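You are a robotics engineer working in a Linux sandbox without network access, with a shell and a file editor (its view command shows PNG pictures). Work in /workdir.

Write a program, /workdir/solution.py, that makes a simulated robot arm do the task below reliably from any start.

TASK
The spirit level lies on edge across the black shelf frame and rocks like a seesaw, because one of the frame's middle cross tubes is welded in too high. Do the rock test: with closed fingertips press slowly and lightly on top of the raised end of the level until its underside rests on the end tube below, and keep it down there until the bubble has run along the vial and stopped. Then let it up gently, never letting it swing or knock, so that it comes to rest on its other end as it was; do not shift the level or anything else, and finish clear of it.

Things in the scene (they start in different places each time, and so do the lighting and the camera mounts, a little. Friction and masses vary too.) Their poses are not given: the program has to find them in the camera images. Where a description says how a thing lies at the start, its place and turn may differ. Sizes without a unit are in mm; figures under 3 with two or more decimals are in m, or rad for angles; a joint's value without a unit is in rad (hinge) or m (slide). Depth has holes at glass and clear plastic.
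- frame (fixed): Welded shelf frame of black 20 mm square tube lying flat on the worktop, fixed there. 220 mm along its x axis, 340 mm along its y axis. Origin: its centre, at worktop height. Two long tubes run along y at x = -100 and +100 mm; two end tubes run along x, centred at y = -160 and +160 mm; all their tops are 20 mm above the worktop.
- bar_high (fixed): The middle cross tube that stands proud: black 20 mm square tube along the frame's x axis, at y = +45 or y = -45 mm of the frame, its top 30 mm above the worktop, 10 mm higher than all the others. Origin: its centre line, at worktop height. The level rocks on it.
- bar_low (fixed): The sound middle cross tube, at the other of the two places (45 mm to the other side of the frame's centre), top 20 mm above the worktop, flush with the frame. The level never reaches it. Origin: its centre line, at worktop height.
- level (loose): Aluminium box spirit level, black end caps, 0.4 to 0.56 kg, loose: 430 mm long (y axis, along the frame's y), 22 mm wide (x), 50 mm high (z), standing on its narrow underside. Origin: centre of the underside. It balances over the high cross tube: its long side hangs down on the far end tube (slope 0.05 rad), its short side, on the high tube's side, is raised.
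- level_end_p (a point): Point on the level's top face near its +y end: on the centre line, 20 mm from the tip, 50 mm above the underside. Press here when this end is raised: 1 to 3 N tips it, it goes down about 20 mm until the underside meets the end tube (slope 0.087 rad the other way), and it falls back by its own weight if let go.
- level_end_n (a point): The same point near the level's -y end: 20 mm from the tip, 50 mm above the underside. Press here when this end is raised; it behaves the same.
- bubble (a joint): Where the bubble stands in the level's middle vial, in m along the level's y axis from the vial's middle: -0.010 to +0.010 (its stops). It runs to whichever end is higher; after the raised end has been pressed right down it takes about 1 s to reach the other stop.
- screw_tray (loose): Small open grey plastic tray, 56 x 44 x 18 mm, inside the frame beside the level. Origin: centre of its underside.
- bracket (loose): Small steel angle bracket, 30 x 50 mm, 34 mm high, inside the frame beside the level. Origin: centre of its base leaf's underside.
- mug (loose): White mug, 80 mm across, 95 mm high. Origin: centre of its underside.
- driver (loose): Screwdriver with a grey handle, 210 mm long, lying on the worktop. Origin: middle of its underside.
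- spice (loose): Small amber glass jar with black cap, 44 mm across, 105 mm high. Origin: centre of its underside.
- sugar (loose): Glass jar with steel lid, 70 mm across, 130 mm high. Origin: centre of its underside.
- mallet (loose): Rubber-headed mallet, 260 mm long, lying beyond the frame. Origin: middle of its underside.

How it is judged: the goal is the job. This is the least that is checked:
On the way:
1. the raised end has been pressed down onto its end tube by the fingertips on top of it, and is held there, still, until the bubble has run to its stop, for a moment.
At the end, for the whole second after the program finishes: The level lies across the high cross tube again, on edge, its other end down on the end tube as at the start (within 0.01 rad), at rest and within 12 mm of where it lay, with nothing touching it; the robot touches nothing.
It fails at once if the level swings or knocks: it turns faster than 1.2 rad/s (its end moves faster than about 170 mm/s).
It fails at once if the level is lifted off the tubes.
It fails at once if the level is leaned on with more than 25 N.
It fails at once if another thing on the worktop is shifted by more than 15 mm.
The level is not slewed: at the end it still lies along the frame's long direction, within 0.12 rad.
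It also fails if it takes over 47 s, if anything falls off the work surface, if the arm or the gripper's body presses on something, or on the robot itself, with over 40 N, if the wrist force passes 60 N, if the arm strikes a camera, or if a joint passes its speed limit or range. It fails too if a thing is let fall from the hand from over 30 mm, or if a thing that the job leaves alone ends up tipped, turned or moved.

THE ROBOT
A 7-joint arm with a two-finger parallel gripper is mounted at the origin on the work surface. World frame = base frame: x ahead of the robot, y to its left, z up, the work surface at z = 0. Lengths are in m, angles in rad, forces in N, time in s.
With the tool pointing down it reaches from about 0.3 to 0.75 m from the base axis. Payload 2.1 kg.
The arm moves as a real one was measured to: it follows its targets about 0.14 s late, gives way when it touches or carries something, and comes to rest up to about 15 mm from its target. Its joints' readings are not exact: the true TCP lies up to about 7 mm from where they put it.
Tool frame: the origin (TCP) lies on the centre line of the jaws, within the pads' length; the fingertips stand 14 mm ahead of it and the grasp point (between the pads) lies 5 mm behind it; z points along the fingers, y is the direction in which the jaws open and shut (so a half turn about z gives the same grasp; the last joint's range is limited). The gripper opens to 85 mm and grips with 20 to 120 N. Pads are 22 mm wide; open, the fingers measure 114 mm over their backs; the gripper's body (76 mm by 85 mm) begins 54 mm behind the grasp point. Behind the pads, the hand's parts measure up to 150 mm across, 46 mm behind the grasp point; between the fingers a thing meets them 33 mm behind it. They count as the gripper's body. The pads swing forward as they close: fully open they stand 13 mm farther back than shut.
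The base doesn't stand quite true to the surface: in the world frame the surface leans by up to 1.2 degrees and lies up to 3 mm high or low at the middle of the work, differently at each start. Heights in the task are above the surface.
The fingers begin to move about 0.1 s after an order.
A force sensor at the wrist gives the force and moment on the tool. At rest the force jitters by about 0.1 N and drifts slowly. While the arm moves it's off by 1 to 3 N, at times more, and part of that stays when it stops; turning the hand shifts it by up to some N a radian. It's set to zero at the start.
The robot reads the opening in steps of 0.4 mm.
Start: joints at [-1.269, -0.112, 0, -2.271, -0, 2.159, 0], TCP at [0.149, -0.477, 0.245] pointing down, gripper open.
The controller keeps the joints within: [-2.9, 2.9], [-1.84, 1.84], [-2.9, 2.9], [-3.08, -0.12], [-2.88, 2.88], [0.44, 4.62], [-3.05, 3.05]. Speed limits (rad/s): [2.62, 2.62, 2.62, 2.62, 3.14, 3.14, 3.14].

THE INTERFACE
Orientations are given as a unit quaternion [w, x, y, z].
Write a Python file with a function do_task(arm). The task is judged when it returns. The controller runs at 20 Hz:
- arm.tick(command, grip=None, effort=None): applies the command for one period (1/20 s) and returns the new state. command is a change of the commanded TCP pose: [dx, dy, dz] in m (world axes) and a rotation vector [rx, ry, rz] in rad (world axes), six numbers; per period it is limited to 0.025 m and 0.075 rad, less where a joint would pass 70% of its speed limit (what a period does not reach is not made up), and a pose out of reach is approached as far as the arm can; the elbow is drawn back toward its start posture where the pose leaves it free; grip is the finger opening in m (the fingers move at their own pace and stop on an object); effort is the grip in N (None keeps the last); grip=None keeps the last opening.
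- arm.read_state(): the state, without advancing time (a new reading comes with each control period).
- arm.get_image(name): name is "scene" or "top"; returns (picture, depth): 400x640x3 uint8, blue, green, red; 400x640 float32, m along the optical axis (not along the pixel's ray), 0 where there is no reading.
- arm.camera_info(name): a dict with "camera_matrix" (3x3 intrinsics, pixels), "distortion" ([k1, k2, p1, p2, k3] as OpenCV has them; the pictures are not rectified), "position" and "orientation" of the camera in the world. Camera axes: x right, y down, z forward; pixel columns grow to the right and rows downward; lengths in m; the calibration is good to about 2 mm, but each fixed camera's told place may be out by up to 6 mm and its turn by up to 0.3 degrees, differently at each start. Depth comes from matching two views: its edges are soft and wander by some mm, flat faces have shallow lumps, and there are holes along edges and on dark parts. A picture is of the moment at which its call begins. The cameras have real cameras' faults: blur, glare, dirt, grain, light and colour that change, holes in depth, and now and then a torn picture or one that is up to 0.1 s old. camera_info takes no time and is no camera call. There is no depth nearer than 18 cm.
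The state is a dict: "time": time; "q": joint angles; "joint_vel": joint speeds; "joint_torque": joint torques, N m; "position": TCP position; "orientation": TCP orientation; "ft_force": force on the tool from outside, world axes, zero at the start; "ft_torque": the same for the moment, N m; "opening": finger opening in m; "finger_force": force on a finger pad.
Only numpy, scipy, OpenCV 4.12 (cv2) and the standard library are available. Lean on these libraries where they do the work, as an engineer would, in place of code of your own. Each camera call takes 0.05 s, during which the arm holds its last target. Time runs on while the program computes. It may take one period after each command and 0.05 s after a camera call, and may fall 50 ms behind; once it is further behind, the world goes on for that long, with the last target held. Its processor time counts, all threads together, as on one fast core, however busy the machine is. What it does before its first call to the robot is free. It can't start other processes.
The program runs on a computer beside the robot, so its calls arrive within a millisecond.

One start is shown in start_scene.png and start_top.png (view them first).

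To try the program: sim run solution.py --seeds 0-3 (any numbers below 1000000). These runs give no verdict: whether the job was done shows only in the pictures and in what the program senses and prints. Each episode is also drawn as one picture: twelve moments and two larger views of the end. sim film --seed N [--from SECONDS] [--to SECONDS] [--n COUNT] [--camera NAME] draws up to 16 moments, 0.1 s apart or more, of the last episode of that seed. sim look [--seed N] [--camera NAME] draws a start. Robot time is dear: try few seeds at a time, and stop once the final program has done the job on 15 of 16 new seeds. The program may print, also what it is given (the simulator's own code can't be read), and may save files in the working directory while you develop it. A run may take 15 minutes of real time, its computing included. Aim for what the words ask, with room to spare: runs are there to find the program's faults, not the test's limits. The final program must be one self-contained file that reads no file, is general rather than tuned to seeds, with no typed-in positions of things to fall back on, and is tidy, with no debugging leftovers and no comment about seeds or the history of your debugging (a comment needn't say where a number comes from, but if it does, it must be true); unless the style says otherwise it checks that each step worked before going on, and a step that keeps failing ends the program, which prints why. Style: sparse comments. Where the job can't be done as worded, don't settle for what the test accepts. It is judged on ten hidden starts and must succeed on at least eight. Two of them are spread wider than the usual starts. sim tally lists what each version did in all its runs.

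View /workdir/start_scene.png

View /workdir/start_top.png

```bash
cd /workdir; ls -la; sim --help; sim run --help; sim look --help; sim film --help; nproc
```

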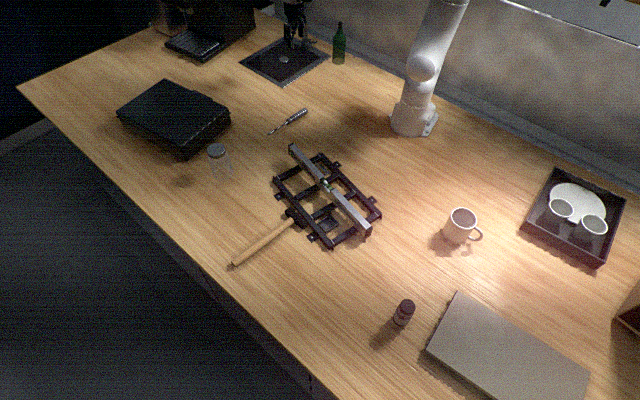

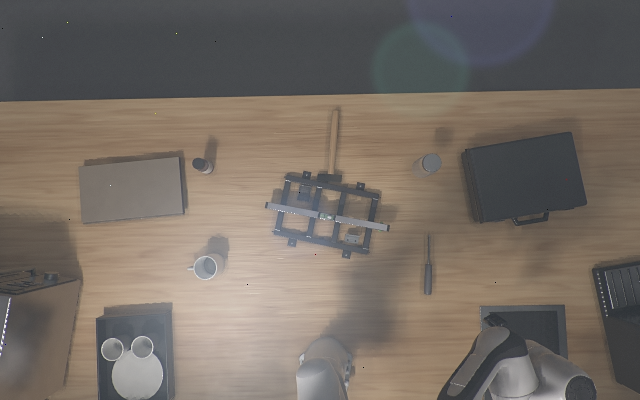

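```text
total 856
drwxr-xr-x  3 agent agent   4096 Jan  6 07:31 .
drwxr-xr-x 23 root  root    4096 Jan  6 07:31 ..
drwxr-xr-x  2 agent agent   4096 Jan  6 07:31 pics
-rw-r--r--  1 agent agent 579134 Jan  1  1970 start_scene.png
-rw-r--r--  1 agent agent 282571 Jan  1  1970 start_top.png
usage: sim [-h] {run,look,film,tally} ...

positional arguments:
  {run,look,film,tally}

options:
  -h, --help            show this help message and exit
usage: sim run [-h] [--seeds SEEDS] [--film] program

positional arguments:
  program

options:
  -h, --help     show this help message and exit
  --seeds SEEDS
  --film
usage: sim look [-h] [--seed SEED] [--camera CAMERA]

options:
  -h, --help       show this help message and exit
  --seed SEED
  --camera CAMERA
usage: sim film [-h] [--seed SEED] [--from START] [--to STOP] [--n N]
                [--camera CAMERA]

options:
  -h, --help       show this help message and exit
  --seed SEED
  --from START
  --to STOP
  --n N
  --camera CAMERA
4
```

```bash
cd /workdir; mkdir -p data; cat > cap.py <<'E'
import numpy as np, pickle, time, glob
def do_task(arm):
    d={'state':arm.read_state()}
    for n in ('top','scene'):
        d[n]={'info':arm.camera_info(n),'fr':[arm.get_image(n) for _ in range(10)]}
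    k=len(glob.glob('/workdir/data/c*.pkl'))
    print(k,d['state'],d['top']['info'],d['scene']['info'])
    pickle.dump(d,open('/workdir/data/c%d_%d.pkl'%(k,int(abs(d['top']['info']['position'][0])*1e5)),'wb'))
E
time sim run cap.py --seeds 0-5; ls data pics; python3 -c "import matplotlib; print(1)"
```

```text
seed 0: ran (2.3 s)
  peaks (forces smoothed over 0.04 s; joint_speed as a share of its limit): {'wrist_N': 0.06, 'joint_speed': 0.0}
  printed:
    2 {'time': 0.0, 'q': array([-1.26902411e+00, -1.10685167e-01,  8.25732111e-05, -2.27057980e+00,
           -2.96903954e-07,  2.15901286e+00,  4.55422601e-05]), 'joint_vel': array([-1.86921199e-03, -4.85460411e-04, -1.43146387e-03, -3.30239700e-05,
            7.01748495e-04,  3.12964395e-03,  9.04747015e-04]), 'joint_torque': array([ -0.10495058, -26.71469343,  -0.18290592,  22.98317446,
             0.6599075 ,   2.43569364,  -0.04940496]), 'position': array([ 0.14863488, -0.47736195,  0.24494082]), 'orientation': array([-2.57556018e-04,  8.05371833e-01, -5.92769783e-01, -3.57866353e-04]), 'ft_force': array([0., 0., 0.]), 'ft_torque': array([-0.00338372, -0.00218871, -0.00508965]), 'finger_force': 0.0, 'opening': 0.08549799999999999} {'camera_matrix': array([[343.76666667,   0.        , 319.5       ],
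           [  0.        , 343.76666667, 199.5       ],
           [  0.        ,   0.        ,   1.        ]]), 'distortion': array([-0.,  0.,  0.,  0.,  0.]), 'position': array([ 0.47464251, -0.01095348,  1.21620173]), 'orientation': array([ 0.0267328 , -0.70399343,  0.70940424, -0.02059679])} {'camera_matrix': array([[366.18,   0.  , 321.49],
           [  0.  , 366.23, 195.12],
           [  0.  ,   0.  ,   1.  ]]), 'distortion': array([-0.03299,  0.0374 ,  0.00034, -0.00014, -0.01302]), 'position': array([1.06539817, 0.46454503, 1.03138965]), 'orientation': array([-0.13345242,  0.38784297,  0.86869836, -0.27772547])}
seed 1: ran (2.3 s)
  peaks (forces smoothed over 0.04 s; joint_speed as a share of its limit): {'wrist_N': 0.03, 'joint_speed': 0.0}
  printed:
    3 {'time': 0.0, 'q': array([-1.26899486e+00, -1.10649027e-01,  5.51810021e-06, -2.27060132e+00,
            8.02142657e-06,  2.15909006e+00, -1.22020429e-05]), 'joint_vel': array([-1.64243523e-03,  4.25739187e-04,  2.02141988e-03,  2.12725655e-03,
            1.19312910e-03,  1.51461200e-03, -7.79690305e-05]), 'joint_torque': array([  0.42128184, -26.86481054,   0.40340406,  22.95041223,
             0.68565972,   2.43113725,  -0.05051099]), 'position': array([ 0.14861692, -0.47737649,  0.24491978]), 'orientation': array([-2.57997150e-04,  8.05373556e-01, -5.92767450e-01, -3.45411912e-04]), 'ft_force': array([0., 0., 0.]), 'ft_torque': array([ 0.00502252, -0.01149129,  0.00339981]), 'finger_force': 0.0, 'opening': 0.08549799999999999} {'camera_matrix': array([[343.76666667,   0.        , 319.5       ],
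           [  0.        , 343.76666667, 199.5       ],
           [  0.        ,   0.        ,   1.        ]]), 'distortion': array([-0.,  0.,  0.,  0.,  0.]), 'position': array([0.47718251, 0.01451322, 1.23586034]), 'orientation': array([ 0.02152017, -0.69960812,  0.71388214, -0.02139274])} {'camera_matrix': array([[366.18,   0.  , 321.49],
           [  0.  , 366.23, 195.12],
           [  0.  ,   0.  ,   1.  ]]), 'distortion': array([-0.03299,  0.0374 ,  0.00034, -0.00014, -0.01302]), 'position': array([1.08405967, 0.45565834, 0.97596033]), 'orientation': array([-0.14256077,  0.40199248,  0.85830439, -0.28529292])}
seed 2: ran (2.3 s)
  peaks (forces smoothed over 0.04 s; joint_speed as a share of its limit): {'wrist_N': 0.04, 'joint_speed': 0.0}
  printed:
    1 {'time': 0.0, 'q': array([-1.26895538e+00, -1.10659177e-01,  7.64593718e-05, -2.27058427e+00,
           -2.36607154e-05,  2.15911406e+00,  7.20793071e-06]), 'joint_vel': array([ 0.00118249,  0.00047659,  0.00099678, -0.00184886,  0.0008354 ,
            0.00051725, -0.00010302]), 'joint_torque': array([ -0.22965319, -26.67346533,  -0.34518375,  22.99510537,
             0.66593694,   2.44032494,  -0.07637771]), 'position': array([ 0.14866779, -0.47737563,  0.24493468]), 'orientation': array([-2.29035639e-04,  8.05405621e-01, -5.92723899e-01, -3.34940784e-04]), 'ft_force': array([0., 0., 0.]), 'ft_torque': array([ 0.0012649 ,  0.00659908, -0.00359411]), 'finger_force': 0.0, 'opening': 0.08549799999999999} {'camera_matrix': array([[343.76666667,   0.        , 319.5       ],
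           [  0.        , 343.76666667, 199.5       ],
           [  0.        ,   0.        ,   1.        ]]), 'distortion': array([-0.,  0.,  0.,  0.,  0.]), 'position': array([0.46378423, 0.01291219, 1.23931843]), 'orientation': array([-0.02291191,  0.71185926, -0.7012651 ,  0.03096283])} {'camera_matrix': array([[366.18,   0.  , 321.49],
           [  0.  , 366.23, 195.12],
           [  0.  ,   0.  ,   1.  ]]), 'distortion': array([-0.03299,  0.0374 ,  0.00034, -0.00014, -0.01302]), 'position': array([1.08077091, 0.46809199, 1.01729101]), 'orientation': array([-0.12711934,  0.39501228,  0.8639599 , -0.28527052])}
seed 3: ran (2.3 s)
  peaks (forces smoothed over 0.04 s; joint_speed as a share of its limit): {'wrist_N': 0.06, 'joint_speed': 0.0}
  printed:
    0 {'time': 0.0, 'q': array([-1.26897625e+00, -1.10650016e-01,  9.44042220e-05, -2.27057583e+00,
            4.74433143e-05,  2.15907483e+00,  1.65298040e-05]), 'joint_vel': array([ 1.08334904e-04,  1.34897241e-03, -3.65574250e-04, -8.56259806e-04,
           -6.89222449e-05, -8.89925249e-04, -4.87330357e-04]), 'joint_torque': array([ -0.55610592, -26.98807373,  -0.71573972,  22.85630876,
             0.65518672,   2.42841923,  -0.04239885]), 'position': array([ 0.14867559, -0.47736504,  0.24493048]), 'orientation': array([-2.63888038e-04,  8.05390251e-01, -5.92744770e-01, -3.34088782e-04]), 'ft_force': array([0., 0., 0.]), 'ft_torque': array([-0.0033427 , -0.00464696, -0.00710601]), 'finger_force': 0.0, 'opening': 0.08549799999999999} {'camera_matrix': array([[343.76666667,   0.        , 319.5       ],
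           [  0.        , 343.76666667, 199.5       ],
           [  0.        ,   0.        ,   1.        ]]), 'distortion': array([-0.,  0.,  0.,  0.,  0.]), 'position': array([0.45658051, 0.00618251, 1.23710353]), 'orientation': array([-0.02741821,  0.71489221, -0.698496  ,  0.01675447])} {'camera_matrix': array([[366.18,   0.  , 321.49],
           [  0.  , 366.23, 195.12],
           [  0.  ,   0.  ,   1.  ]]), 'distortion': array([-0.03299,  0.0374 ,  0.00034, -0.00014, -0.01302]), 'position': array([1.06339119, 0.46086474, 1.02160955]), 'orientation': array([-0.12122982,  0.39871222,  0.86462025, -0.28064873])}
seed 4: ran (2.3 s)
  peaks (forces smoothed over 0.04 s; joint_speed as a share of its limit): {'wrist_N': 0.05, 'joint_speed': 0.0}
  printed:
    4 {'time': 0.0, 'q': array([-1.26898800e+00, -1.10643651e-01,  1.60223887e-05, -2.27055142e+00,
            1.42581948e-05,  2.15907236e+00, -4.70887685e-05]), 'joint_vel': array([-0.00063262, -0.00064172, -0.00071889,  0.00024673,  0.00066998,
           -0.00044941,  0.00060065]), 'joint_torque': array([  0.3247404 , -27.00775173,   0.25925817,  22.8924607 ,
             0.65503479,   2.44866679,  -0.08318288]), 'position': array([ 0.14863066, -0.47738826,  0.24493813]), 'orientation': array([-2.51671173e-04,  8.05388000e-01, -5.92747834e-01, -3.33414082e-04]), 'ft_force': array([0., 0., 0.]), 'ft_torque': array([ 0.01319883, -0.00947995,  0.01417403]), 'finger_force': 0.0, 'opening': 0.08549799999999999} {'camera_matrix': array([[343.76666667,   0.        , 319.5       ],
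           [  0.        , 343.76666667, 199.5       ],
           [  0.        ,   0.        ,   1.        ]]), 'distortion': array([-0.,  0.,  0.,  0.,  0.]), 'position': array([0.47235151, 0.00443278, 1.24205422]), 'orientation': array([-0.02873653,  0.71071691, -0.70260024,  0.02021373])} {'camera_matrix': array([[366.18,   0.  , 321.49],
           [  0.  , 366.23, 195.12],
           [  0.  ,   0.  ,   1.  ]]), 'distortion': array([-0.03299,  0.0374 ,  0.00034, -0.00014, -0.01302]), 'position': array([1.09298396, 0.49535611, 1.00535603]), 'orientation': array([-0.14033076,  0.40300338,  0.85436451, -0.29657518])}
seed 5: ran (2.3 s)
  peaks (forces smoothed over 0.04 s; joint_speed as a share of its limit): {'wrist_N': 0.05, 'joint_speed': 0.0}
  printed:
    5 {'time': 0.0, 'q': array([-1.26898152e+00, -1.10694416e-01,  5.16545220e-05, -2.27063604e+00,
            1.99634356e-05,  2.15903641e+00, -5.60598286e-05]), 'joint_vel': array([-0.00091928, -0.00151613,  0.00036291, -0.00021415,  0.00063334,
           -0.00250821, -0.00152326]), 'joint_torque': array([ -0.13874723, -26.58646707,  -0.2406491 ,  22.99824581,
             0.65207236,   2.44296208,  -0.0392648 ]), 'position': array([ 0.1486394 , -0.47734374,  0.24492204]), 'orientation': array([-2.72680046e-04,  8.05402122e-01, -5.92728620e-01, -3.61288197e-04]), 'ft_force': array([0., 0., 0.]), 'ft_torque': array([-0.00111545,  0.00298571,  0.00478613]), 'finger_force': 0.0, 'opening': 0.08549799999999999} {'camera_matrix': array([[343.76666667,   0.        , 319.5       ],
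           [  0.        , 343.76666667, 199.5       ],
           [  0.        ,   0.        ,   1.        ]]), 'distortion': array([-0.,  0.,  0.,  0.,  0.]), 'position': array([0.46712287, 0.0039425 , 1.2250139 ]), 'orientation': array([ 0.02153441, -0.70102534,  0.71246394, -0.02224567])} {'camera_matrix': array([[366.18,   0.  , 321.49],
           [  0.  , 366.23, 195.12],
           [  0.  ,   0.  ,   1.  ]]), 'distortion': array([-0.03299,  0.0374 ,  0.00034, -0.00014, -0.01302]), 'position': array([1.07173927, 0.44638526, 1.01622644]), 'orientation': array([-0.13472635,  0.3755955 ,  0.87406397, -0.2771083 ])}
6 run
data:
c0_45658.pkl
c1_46378.pkl
c2_47464.pkl
c3_47718.pkl
c4_47235.pkl
c5_46712.pkl

pics:

real	0m23.039s
user	0m0.031s
sys	0m0.004s
Traceback (most recent call last):
  File "<string>", line 1, in <module>
    import matplotlib; print(1)
    ^^^^^^^^^^^^^^^^^
ModuleNotFoundError: No module named 'matplotlib'
```

```bash
cd /workdir; cat > view.py <<'E'
import numpy as np, pickle, glob, cv2
from scipy.spatial.transform import Rotation as R
def proj(info,P):
    q=info['orientation'];Rm=R.from_quat([*q[1:],q[0]]).as_matrix()
    return cv2.projectPoints((np.atleast_2d(P)-info['position'])@Rm,np.zeros(3),np.zeros(3),info['camera_matrix'],info['distortion'])[0][:,0]
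def height(info,D):
    q=info['orientation'];Rm=R.from_quat([*q[1:],q[0]]).as_matrix()
    u,v=np.meshgrid(np.arange(640.),np.arange(400.))
    n=cv2.undistortPoints(np.stack([u,v],-1).reshape(-1,1,2),info['camera_matrix'],info['distortion']).reshape(400,640,2)
    return (np.dstack([n,np.ones((400,640))])*D[...,None])@Rm.T+info['position']
if __name__=='__main__':
  fs=sorted(glob.glob('data/c*.pkl'))
  for k in range(0,len(fs),3):
    rows=[]
    for f in fs[k:k+3]:
        d=pickle.load(open(f,'rb'));row=[]
        for n in('top','scene'):
            im=np.median([x[0] for x in d[n]['fr']],0).astype(np.uint8)
            D=np.array([x[1] for x in d[n]['fr']]);D[D==0]=np.nan
            D=np.nan_to_num(np.nanmedian(D,0))
            z=height(d[n]['info'],D)[...,2]
            c=cv2.applyColorMap(np.clip((z+.01)/.12*255,0,255).astype(np.uint8),cv2.COLORMAP_TURBO);c[D==0]=0
            u,v=proj(d[n]['info'],np.array([.52,0,.05]))[0].astype(int)
            for a in(im,c): row.append(cv2.resize(a[v-70:v+70,u-85:u+85],None,fx=3,fy=3,interpolation=cv2.INTER_NEAREST))
        rows.append(np.hstack(row))
    cv2.imwrite('v%d.png'%k,np.vstack(rows))
E
python3 -W ignore view.py
```

View /workdir/v0.png

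View /workdir/v3.png

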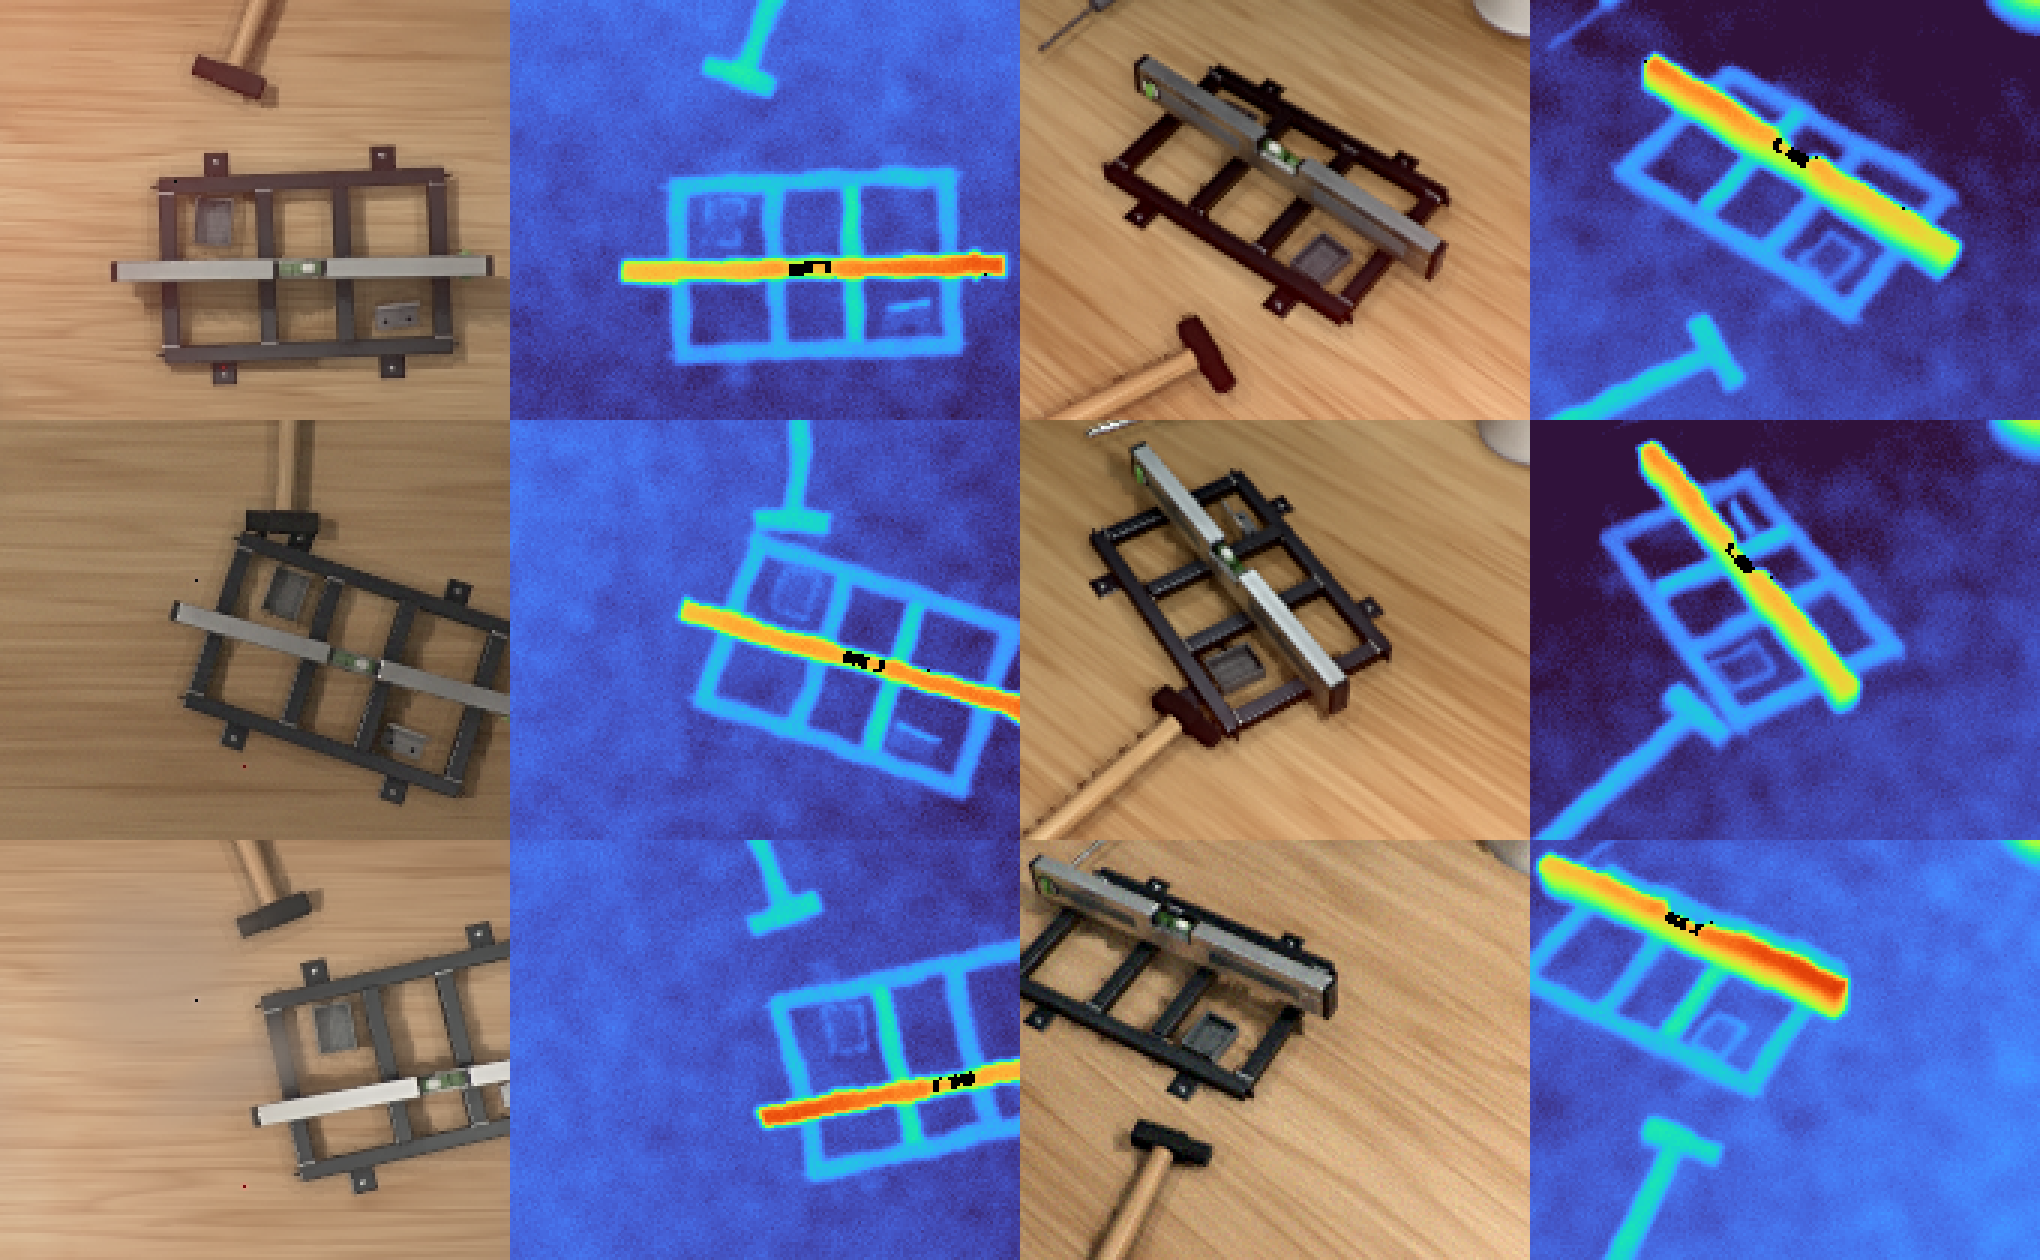

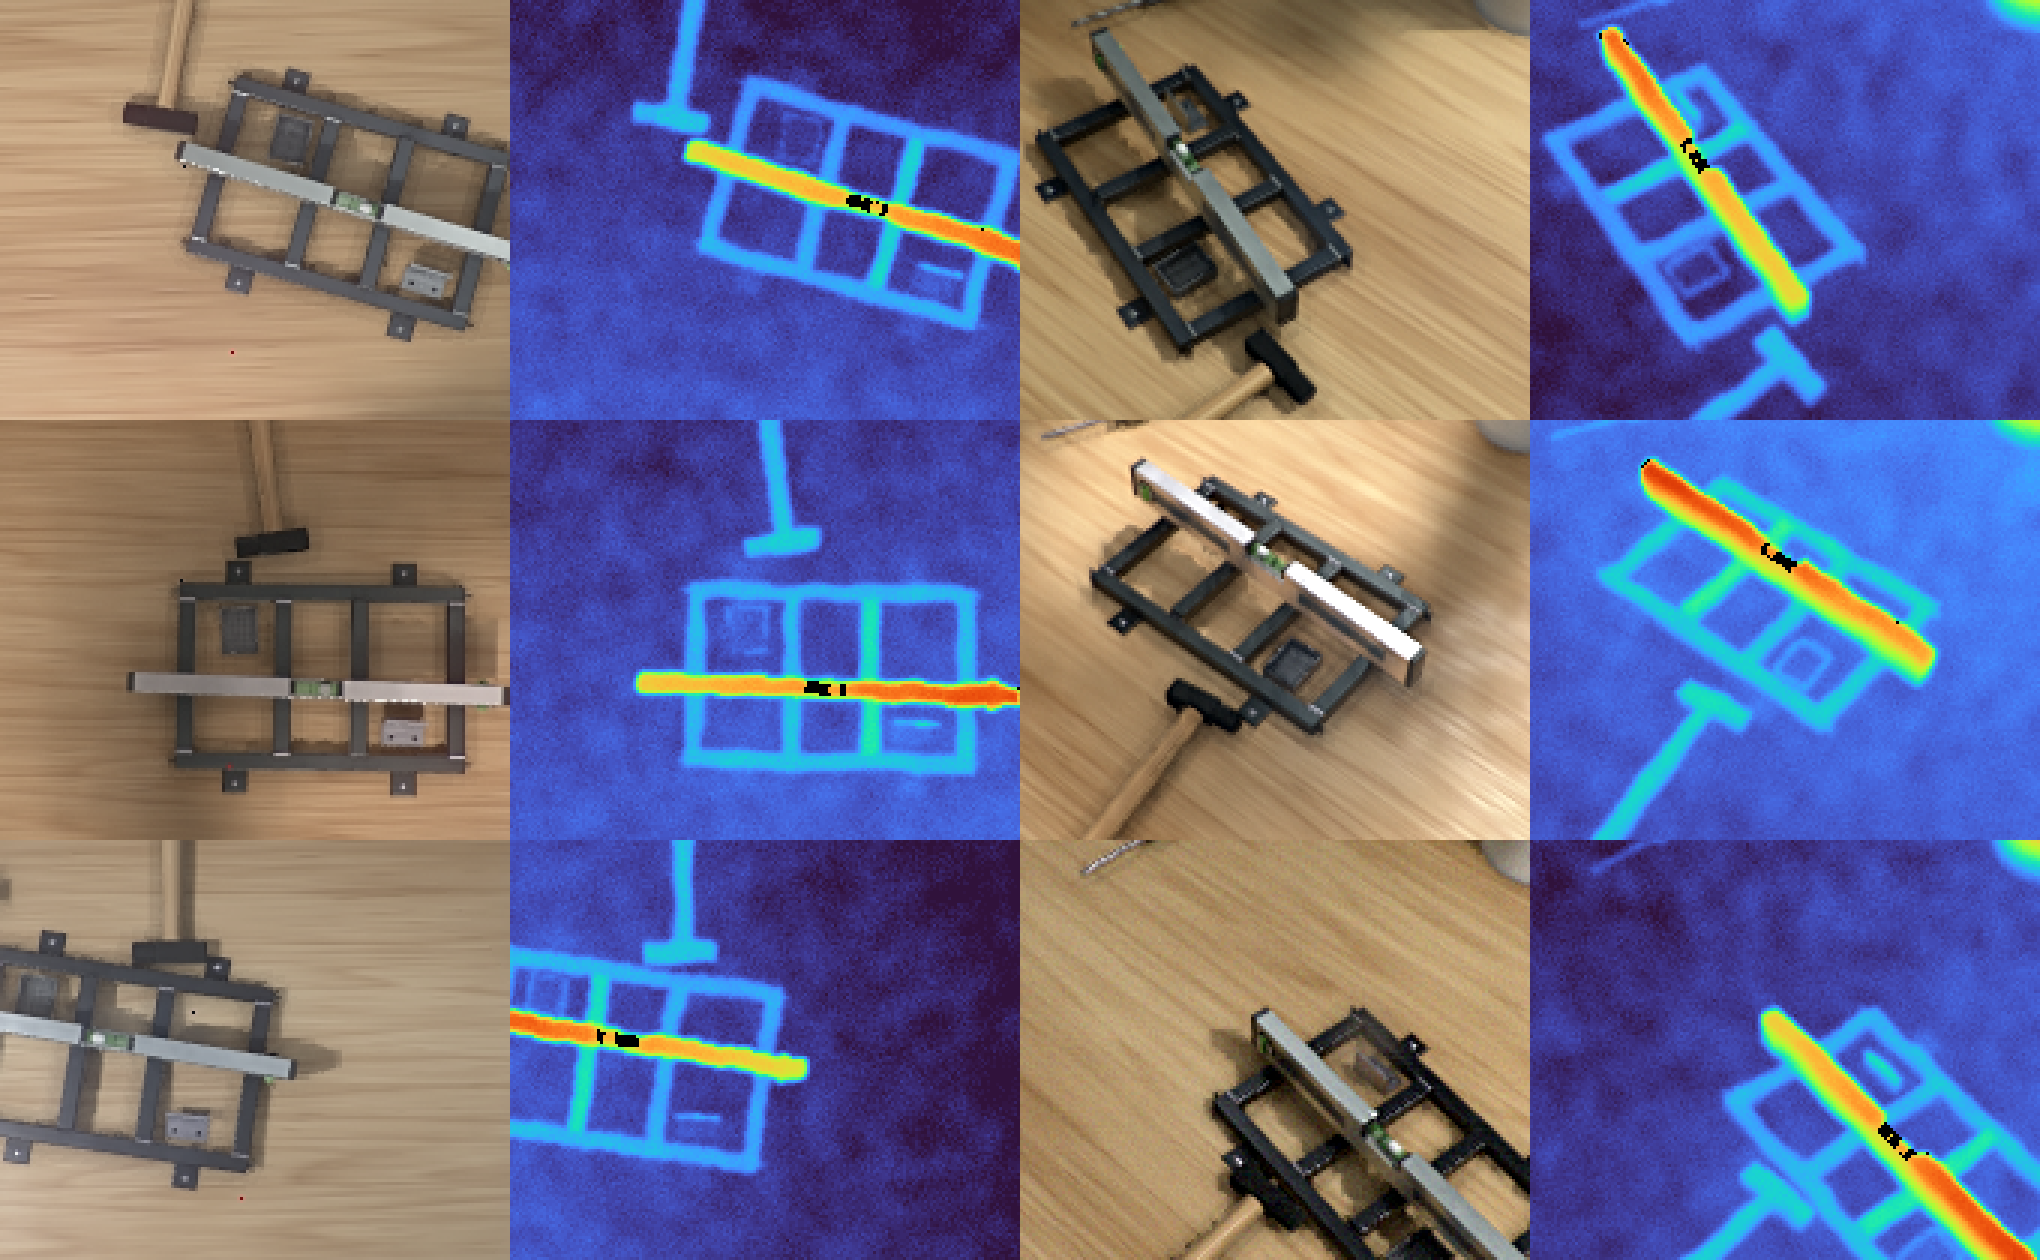

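```bash
cd /workdir; cat > per.py <<'E'
import numpy as np, cv2
from scipy.spatial.transform import Rotation
from scipy.optimize import least_squares
def rot(q): return Rotation.from_quat(np.roll(q,-1))
class Camera:
    def __init__(s,info):
        s.K,s.dist=info['camera_matrix'],info['distortion'];s.pos=np.array(info['position']);s.R=rot(info['orientation']).as_matrix()
        uv=np.mgrid[0:400,0:640][::-1].reshape(2,-1).T.astype(float)
        n=cv2.undistortPoints(uv[:,None],s.K,s.dist).reshape(400,640,2)
        s.rays=np.dstack([n,np.ones((400,640))])@s.R.T
    def cloud(s,depths):
        D=np.sort(np.array(depths),0);n=(D>0).sum(0)
        idx=np.minimum(len(D)-n+n//2,len(D)-1)
        d=np.take_along_axis(D,idx[None],0)[0]
        return s.pos+s.rays*d[...,None], n>=len(D)/2
    def project(s,P):
        return cv2.projectPoints((np.atleast_2d(P)-s.pos)@s.R,np.zeros(3),np.zeros(3),s.K,s.dist)[0][:,0]
def plane(P):
    P=P[(abs(P[:,0]-.5)<.28)&(abs(P[:,1])<.45)&(abs(P[:,2])<.04)][::3]
    A=np.c_[P[:,:2],np.ones(len(P))];c=np.array([0,0,np.median(P[:,2])])
    for tol in(.015,.008,.005,.004):
        k=abs(A@c-P[:,2])<tol;c=np.linalg.lstsq(A[k],P[k,2],rcond=None)[0]
    return c
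E
cat > t1.py <<'E'
from per import *
import pickle,glob
np.set_printoptions(precision=4,suppress=True)
rows=[]
for f in sorted(glob.glob('data/c*.pkl')):
    d=pickle.load(open(f,'rb'));row=[]
    for n in('top','scene'):
        c=Camera(d[n]['info']);P,ok=c.cloud([x[1] for x in d[n]['fr']]);pl=plane(P[ok])
        h=P[...,2]-P[...,:2]@pl[:2]-pl[2]
        if n=='top':
            m=ok&(h>.05)&(h<.11)&(abs(P[...,0]-.52)<.3)&(abs(P[...,1])<.5)
            N,L=cv2.connectedComponents(cv2.dilate(m.astype(np.uint8),np.ones((7,7))))
            best=None
            for i in range(1,N):
                Q=P[m&(L==i)]
                if len(Q)<100: continue
                ce=Q.mean(0);u=np.linalg.svd(Q[:,:2]-ce[:2],full_matrices=0)[2][0];u*=np.sign(u[1]);v=np.array([u[1],-u[0]])
                s=(Q-ce)[:,:2]@u;t=(Q-ce)[:,:2]@v
                if abs(np.ptp(s)-.43)<.04 and t.std()<.012: best=ce[:2]+u*(s.max()+s.min())/2,u,v;print(f,best[0],u,np.ptp(s),np.polyfit(s,h[m&(L==i)],1))
            ce,u,v=best
        s=(P[...,:2]-ce)@u;t=(P[...,:2]-ce)@v
        k=ok&(abs(s)<.24)&(abs(t)<.04)&(h>.03)
        print(n,pl,pl@[*ce,1])
        im=np.full((200,1000+500,3),255,np.uint8)
        for a,b,cc in zip(s[k],t[k],h[k]):
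            cv2.circle(im,(int(500+a*2000),int(240-cc*2000)),1,(0,0,0),-1)
            if .04<abs(a)<.2: cv2.circle(im,(int(1125+250*(a>0)+b*3000),int(300-(cc-abs(a)*0)*3000)),1,(0,0,0),-1)
        for x in(1125,1375):
            for o in(-33,33):cv2.line(im,(x+o,0),(x+o,200),(0,0,255))
        for o in(70,930):cv2.line(im,(o,0),(o,200),(0,0,255))
        rows.append(im[20:170])
cv2.imwrite('v.png',np.vstack(rows))
E
python3 t1.py
```

View /workdir/v.png

```text
data/c0_45658.pkl [ 0.4582 -0.0526] [-0.0433  0.9991] 0.42875373112588033 [-0.0369  0.0716]
top [ 0.0186  0.0024 -0.0094] -0.0010255495066698057
scene [ 0.0209  0.004  -0.0151] -0.0057271879142025105
data/c1_46378.pkl [ 0.4864 -0.1125] [0.2628 0.9649] 0.43530084129332314 [-0.0365  0.0721]
top [ 0.0064  0.0141 -0.0032] -0.0016154231308557342
scene [ 0.0032  0.0192 -0.0067] -0.007330376938044662
data/c2_47464.pkl [ 0.4842 -0.2074] [-0.1759  0.9844] 0.4358471154828363 [0.0427 0.0718]
top [-0.0015  0.0122  0.0017] -0.0015770945258393233
scene [-0.0052  0.0144  0.0074] 0.0018607369591315615
data/c3_47718.pkl [ 0.5259 -0.1153] [0.3196 0.9475] 0.4347385083702261 [-0.0379  0.0729]
top [-0.0188  0.0035  0.0064] -0.0038650255231604137
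scene [-0.0157  0.0015  0.0046] -0.003855729168742125
data/c4_47235.pkl [ 0.4567 -0.0686] [0.0248 0.9997] 0.4336867771036582 [-0.04    0.0715]
top [-0.0143 -0.0041  0.0069] 0.0007092530796310075
scene [-0.0147 -0.002   0.0121] 0.005507327307087463
data/c5_46712.pkl [0.5377 0.1736] [0.1764 0.9843] 0.44069933508631476 [0.0413 0.0725]
top [-0.0021  0.0176 -0.0034] -0.0014258919105174903
scene [-0.003   0.0151  0.0001] 0.0011104243906239603
```

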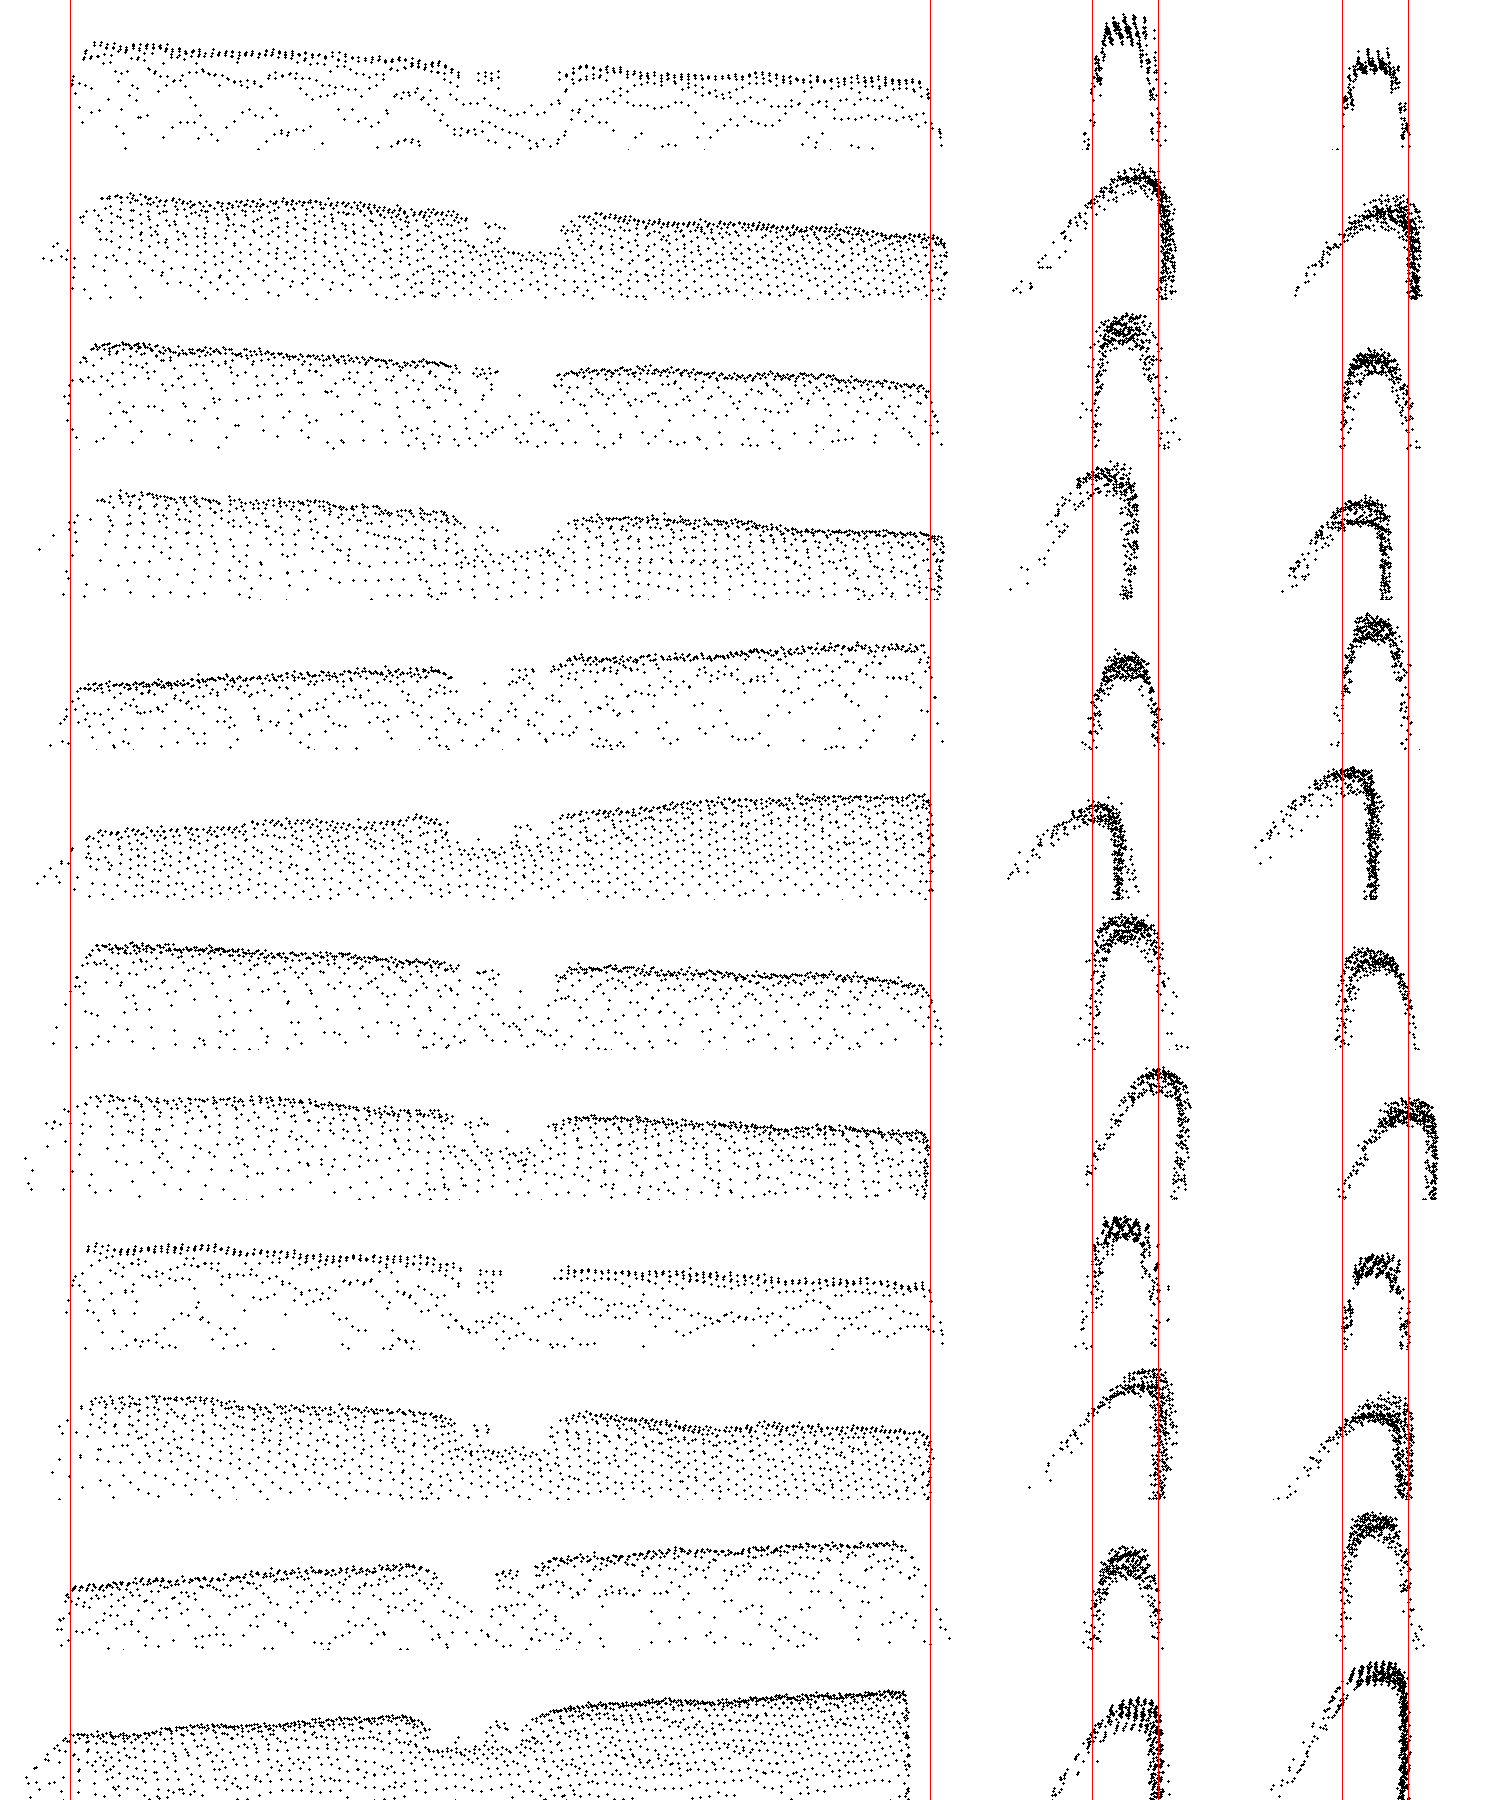

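```bash
cd /workdir; cat per.py > exp1.py; cat >> exp1.py <<'E'
import pickle
def do_task(arm):
    d={};log=[]
    def snap(tag,k=6):
        d[tag]={'state':arm.read_state(),**{n:{'info':arm.camera_info(n),'fr':[arm.get_image(n) for _ in range(k)]} for n in('top','scene')}}
    snap('start')
    for n in('top','scene'):
        c=Camera(d['start'][n]['info']);P,ok=c.cloud([x[1] for x in d['start'][n]['fr']]);pl=plane(P[ok])
        h=P[...,2]-P[...,:2]@pl[:2]-pl[2]
        if n=='top':
            pt=pl
            m=ok&(h>.05)&(h<.11)&(abs(P[...,0]-.52)<.3)&(abs(P[...,1])<.5)
            N,L=cv2.connectedComponents(cv2.dilate(m.astype(np.uint8),np.ones((7,7))))
            for i in range(1,N):
                Q=P[m&(L==i)]
                if len(Q)<100: continue
                ce=Q.mean(0);u=np.linalg.svd(Q[:,:2]-ce[:2],full_matrices=0)[2][0];u*=np.sign(u[1]);v=np.array([u[1],-u[0]])
                s=(Q-ce)[:,:2]@u;t=(Q-ce)[:,:2]@v
                if abs(np.ptp(s)-.43)<.04 and t.std()<.012: best=ce[:2]+u*(s.max()+s.min())/2,u*np.sign(np.polyfit(s,h[m&(L==i)],1)[0]),v
            ce,u,v=best
    s=(P[...,:2]-ce)@u;t=(P[...,:2]-ce)@v
    k=ok&(abs(s)<.2)&(abs(t)<.03)&(h>.04)&(h<.06)&(t>-.008)
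    off=np.median(t[k])-.011;print('off',off)
    xy=ce+u*.19+v*off/2
    goal=np.r_[xy,pt@[*xy,1]+.088+.014]
    d['geo']=ce,u,v,goal,pt
    st=arm.read_state();cmd=st['position'].copy();Rc=rot(st['orientation'])
    Rg=Rotation.from_matrix(np.array([[*v,0],[v[1],-v[0],0],[0,0,-1]]).T)
    def tick(p,R,ph):
        nonlocal cmd,Rc
        st=arm.tick(np.r_[p-cmd,(R*Rc.inv()).as_rotvec()],grip=0.,effort=20);cmd=p.copy();Rc=R
        log.append([ph,st['time'],*cmd,*st['position'],*st['ft_force'],*st['ft_torque'],*(rot(st['orientation'])*Rg.inv()).as_rotvec(),*st['q'],*st['joint_torque']]);return st
    def move(p,R,T,ph):
        p0=cmd.copy();R0=Rc;rv=(R*R0.inv()).as_rotvec();n=int(T*20)
        for i in range(1,n+1):
            a=i/n;a=a**3*(10-15*a+6*a*a);tick(p0+a*(p-p0),Rotation.from_rotvec(rv*a)*R0,ph)
    move(np.r_[goal[:2],.245],Rg,4,0)
    hov=goal+[0,0,.025]
    move(hov,Rg,2,1)
    for i in range(10):st=tick(cmd,Rc,2)
    for i in range(50):
        st=tick(cmd+.12*(hov-st['position']),Rotation.from_rotvec(.12*(Rg*rot(st['orientation']).inv()).as_rotvec())*Rc,3)
    for i in range(10):st=tick(cmd,Rc,4)
    snap('hover')
    f0=st['ft_force'];z0=cmd[2]
    for i in range(220):
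        e=hov-st['position'];e[2]=0
        st=tick(cmd+[0,0,-.0004]+.05*e,Rc,5)
        if st['ft_force'][2]-f0[2]>7:break
    for i in range(30):st=tick(cmd,Rc,6)
    snap('down')
    while st['position'][2]<hov[2] and st['time']<42:
        e=hov-st['position'];e[2]=0
        st=tick(cmd+[0,0,.0004]+.05*e,Rc,7)
    for i in range(20):st=tick(cmd,Rc,8)
    snap('end',3)
    d['log']=np.array(log)
    nm='/workdir/data/e_%d.pkl'%(abs(d['start']['top']['info']['position'][0])*1e5);print(nm)
    pickle.dump(d,open(nm,'wb'))
E
sim run exp1.py --seeds 0-1; sim run exp1.py --seeds 5; ls pics
```

```text
seed 0: stopped at 28.35 s: the program stopped with an error, or used up its computing time (28.35 s, 0.1 s of it while the program computed)
  peaks (forces smoothed over 0.04 s; joint_speed as a share of its limit): {'wrist_N': 8.21, 'joint_speed': 0.18}
  printed:
    Traceback (most recent call last):
      File "/workdir/exp1.py", line 82, in do_task
        pickle.dump(d,open(nm,'wb'))
        ~~~~~~~~~~~^^^^^^^^^^^^^^^^^
    OSError: [Errno 27] File too large
    off -0.011930425307989137
    /workdir/data/e_47464.pkl
seed 1: stopped at 28.24 s: the program stopped with an error, or used up its computing time (28.24 s, 0.09 s of it while the program computed)
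  peaks (forces smoothed over 0.04 s; joint_speed as a share of its limit): {'wrist_N': 8.23, 'joint_speed': 0.09}
  printed:
    Traceback (most recent call last):
      File "/workdir/exp1.py", line 82, in do_task
        pickle.dump(d,open(nm,'wb'))
        ~~~~~~~~~~~^^^^^^^^^^^^^^^^^
    OSError: [Errno 27] File too large
    off 0.007266463791028539
    /workdir/data/e_47718.pkl
seed 0 drawn, picture: /workdir/pics/film_8_0.png
seed 1 drawn, picture: /workdir/pics/film_8_1.png
2 run
seed 5: stopped at 29.45 s: the program stopped with an error, or used up its computing time (29.45 s, 0.1 s of it while the program computed)
  peaks (forces smoothed over 0.04 s; joint_speed as a share of its limit): {'wrist_N': 7.26, 'joint_speed': 0.38}
  printed:
    Traceback (most recent call last):
      File "/workdir/exp1.py", line 82, in do_task
        pickle.dump(d,open(nm,'wb'))
        ~~~~~~~~~~~^^^^^^^^^^^^^^^^^
    OSError: [Errno 27] File too large
    off -0.0009398462536831104
    /workdir/data/e_46712.pkl
seed 5 drawn, picture: /workdir/pics/film_9_5.png
1 run
film_8_0.png
film_8_1.png
film_9_5.png
```

View /workdir/pics/film_8_0.png

```bash
cd /workdir; ls -la data; rm data/e_*; python3 - <<'E'
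s=open('exp1.py').read()
s=s.replace("pickle.dump(d,open(nm,'wb'))","[pickle.dump(x,open(nm[:-4]+'_'+k+'.pkl','wb')) for k,x in d.items()]")
open('exp1.py','w').write(s)
E
sim run exp1.py --seeds 0,1,5 || true; ls data
```

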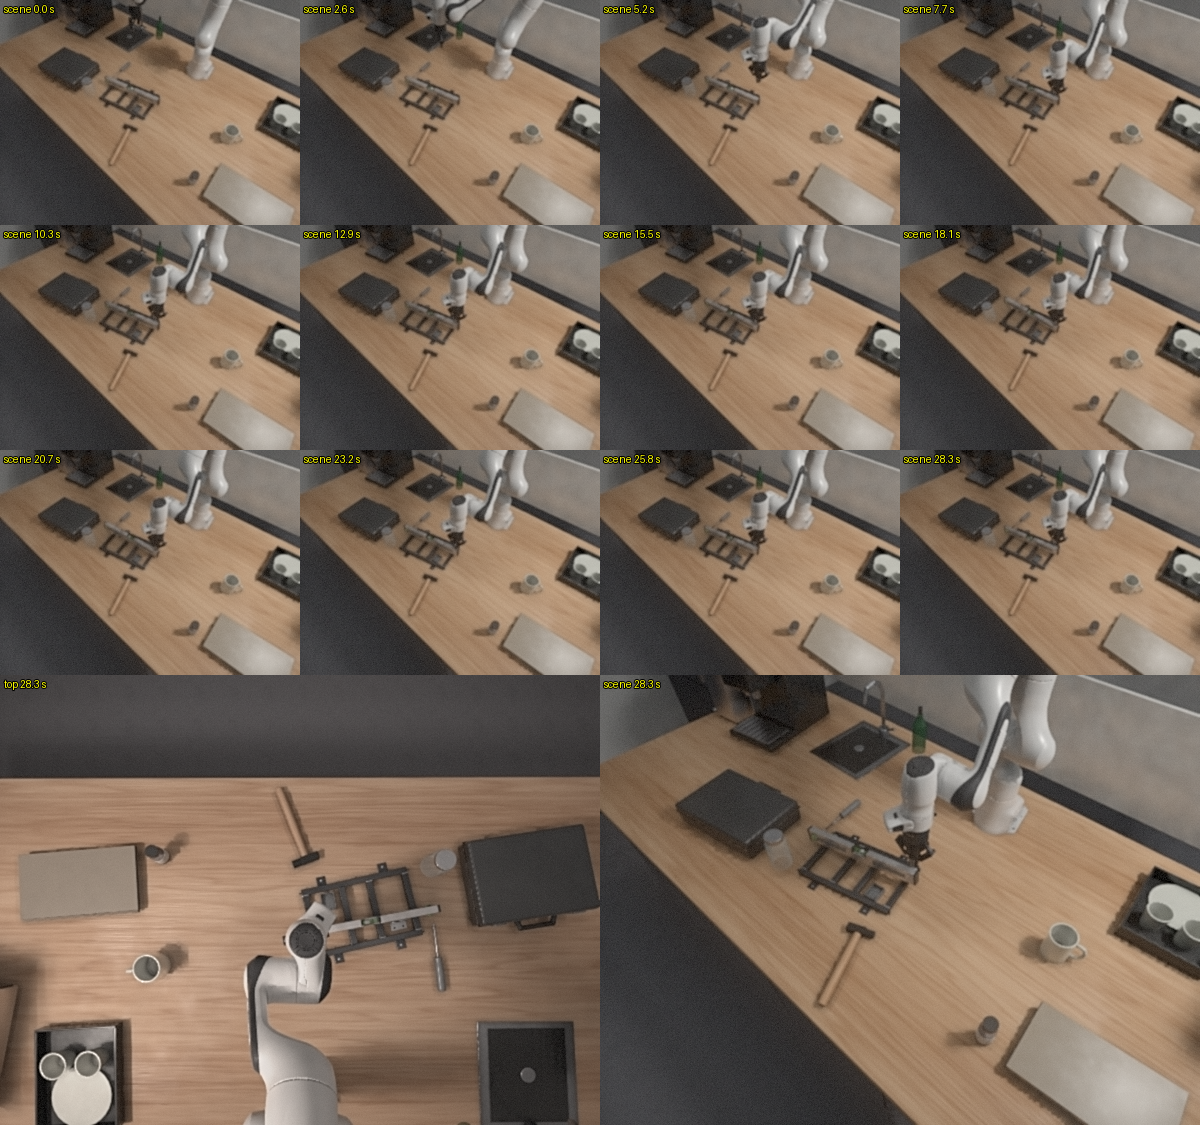

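```text
total 406640
drwxr-xr-x 2 agent agent     4096 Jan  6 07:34 .
drwxr-xr-x 4 agent agent     4096 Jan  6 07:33 ..
-rw-r--r-- 1 agent agent 35843440 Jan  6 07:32 c0_45658.pkl
-rw-r--r-- 1 agent agent 35843440 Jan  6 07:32 c1_46378.pkl
-rw-r--r-- 1 agent agent 35843440 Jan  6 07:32 c2_47464.pkl
-rw-r--r-- 1 agent agent 35843440 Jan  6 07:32 c3_47718.pkl
-rw-r--r-- 1 agent agent 35843440 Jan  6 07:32 c4_47235.pkl
-rw-r--r-- 1 agent agent 35843440 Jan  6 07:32 c5_46712.pkl
-rw-r--r-- 1 agent agent 67108864 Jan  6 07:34 e_46712.pkl
-rw-r--r-- 1 agent agent 67108864 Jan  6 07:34 e_47464.pkl
-rw-r--r-- 1 agent agent 67108864 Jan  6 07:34 e_47718.pkl
seed 0: ran (29.7 s, 0.15 s of it while the program computed)
  peaks (forces smoothed over 0.04 s; joint_speed as a share of its limit): {'wrist_N': 8.19, 'joint_speed': 0.18}
  printed:
    off -0.011930425307989137
    /workdir/data/e_47464.pkl
seed 1: ran (29.37 s, 0.12 s of it while the program computed)
  peaks (forces smoothed over 0.04 s; joint_speed as a share of its limit): {'wrist_N': 7.66, 'joint_speed': 0.09}
  printed:
    off 0.007266463791028539
    /workdir/data/e_47718.pkl
seed 5: ran (30.92 s, 0.07 s of it while the program computed)
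  peaks (forces smoothed over 0.04 s; joint_speed as a share of its limit): {'wrist_N': 7.66, 'joint_speed': 0.38}
  printed:
    off -0.0009398462536831104
    /workdir/data/e_46712.pkl
seed 0 drawn, picture: /workdir/pics/film_12_0.png
seed 1 drawn, picture: /workdir/pics/film_12_1.png
seed 5 drawn, picture: /workdir/pics/film_12_5.png
3 run
c0_45658.pkl
c1_46378.pkl
c2_47464.pkl
c3_47718.pkl
c4_47235.pkl
c5_46712.pkl
e_46712_down.pkl
e_46712_end.pkl
e_46712_geo.pkl
e_46712_hover.pkl
e_46712_log.pkl
e_46712_start.pkl
e_47464_down.pkl
e_47464_end.pkl
e_47464_geo.pkl
e_47464_hover.pkl
e_47464_log.pkl
e_47464_start.pkl
e_47718_down.pkl
e_47718_end.pkl
e_47718_geo.pkl
e_47718_hover.pkl
e_47718_log.pkl
e_47718_start.pkl
```

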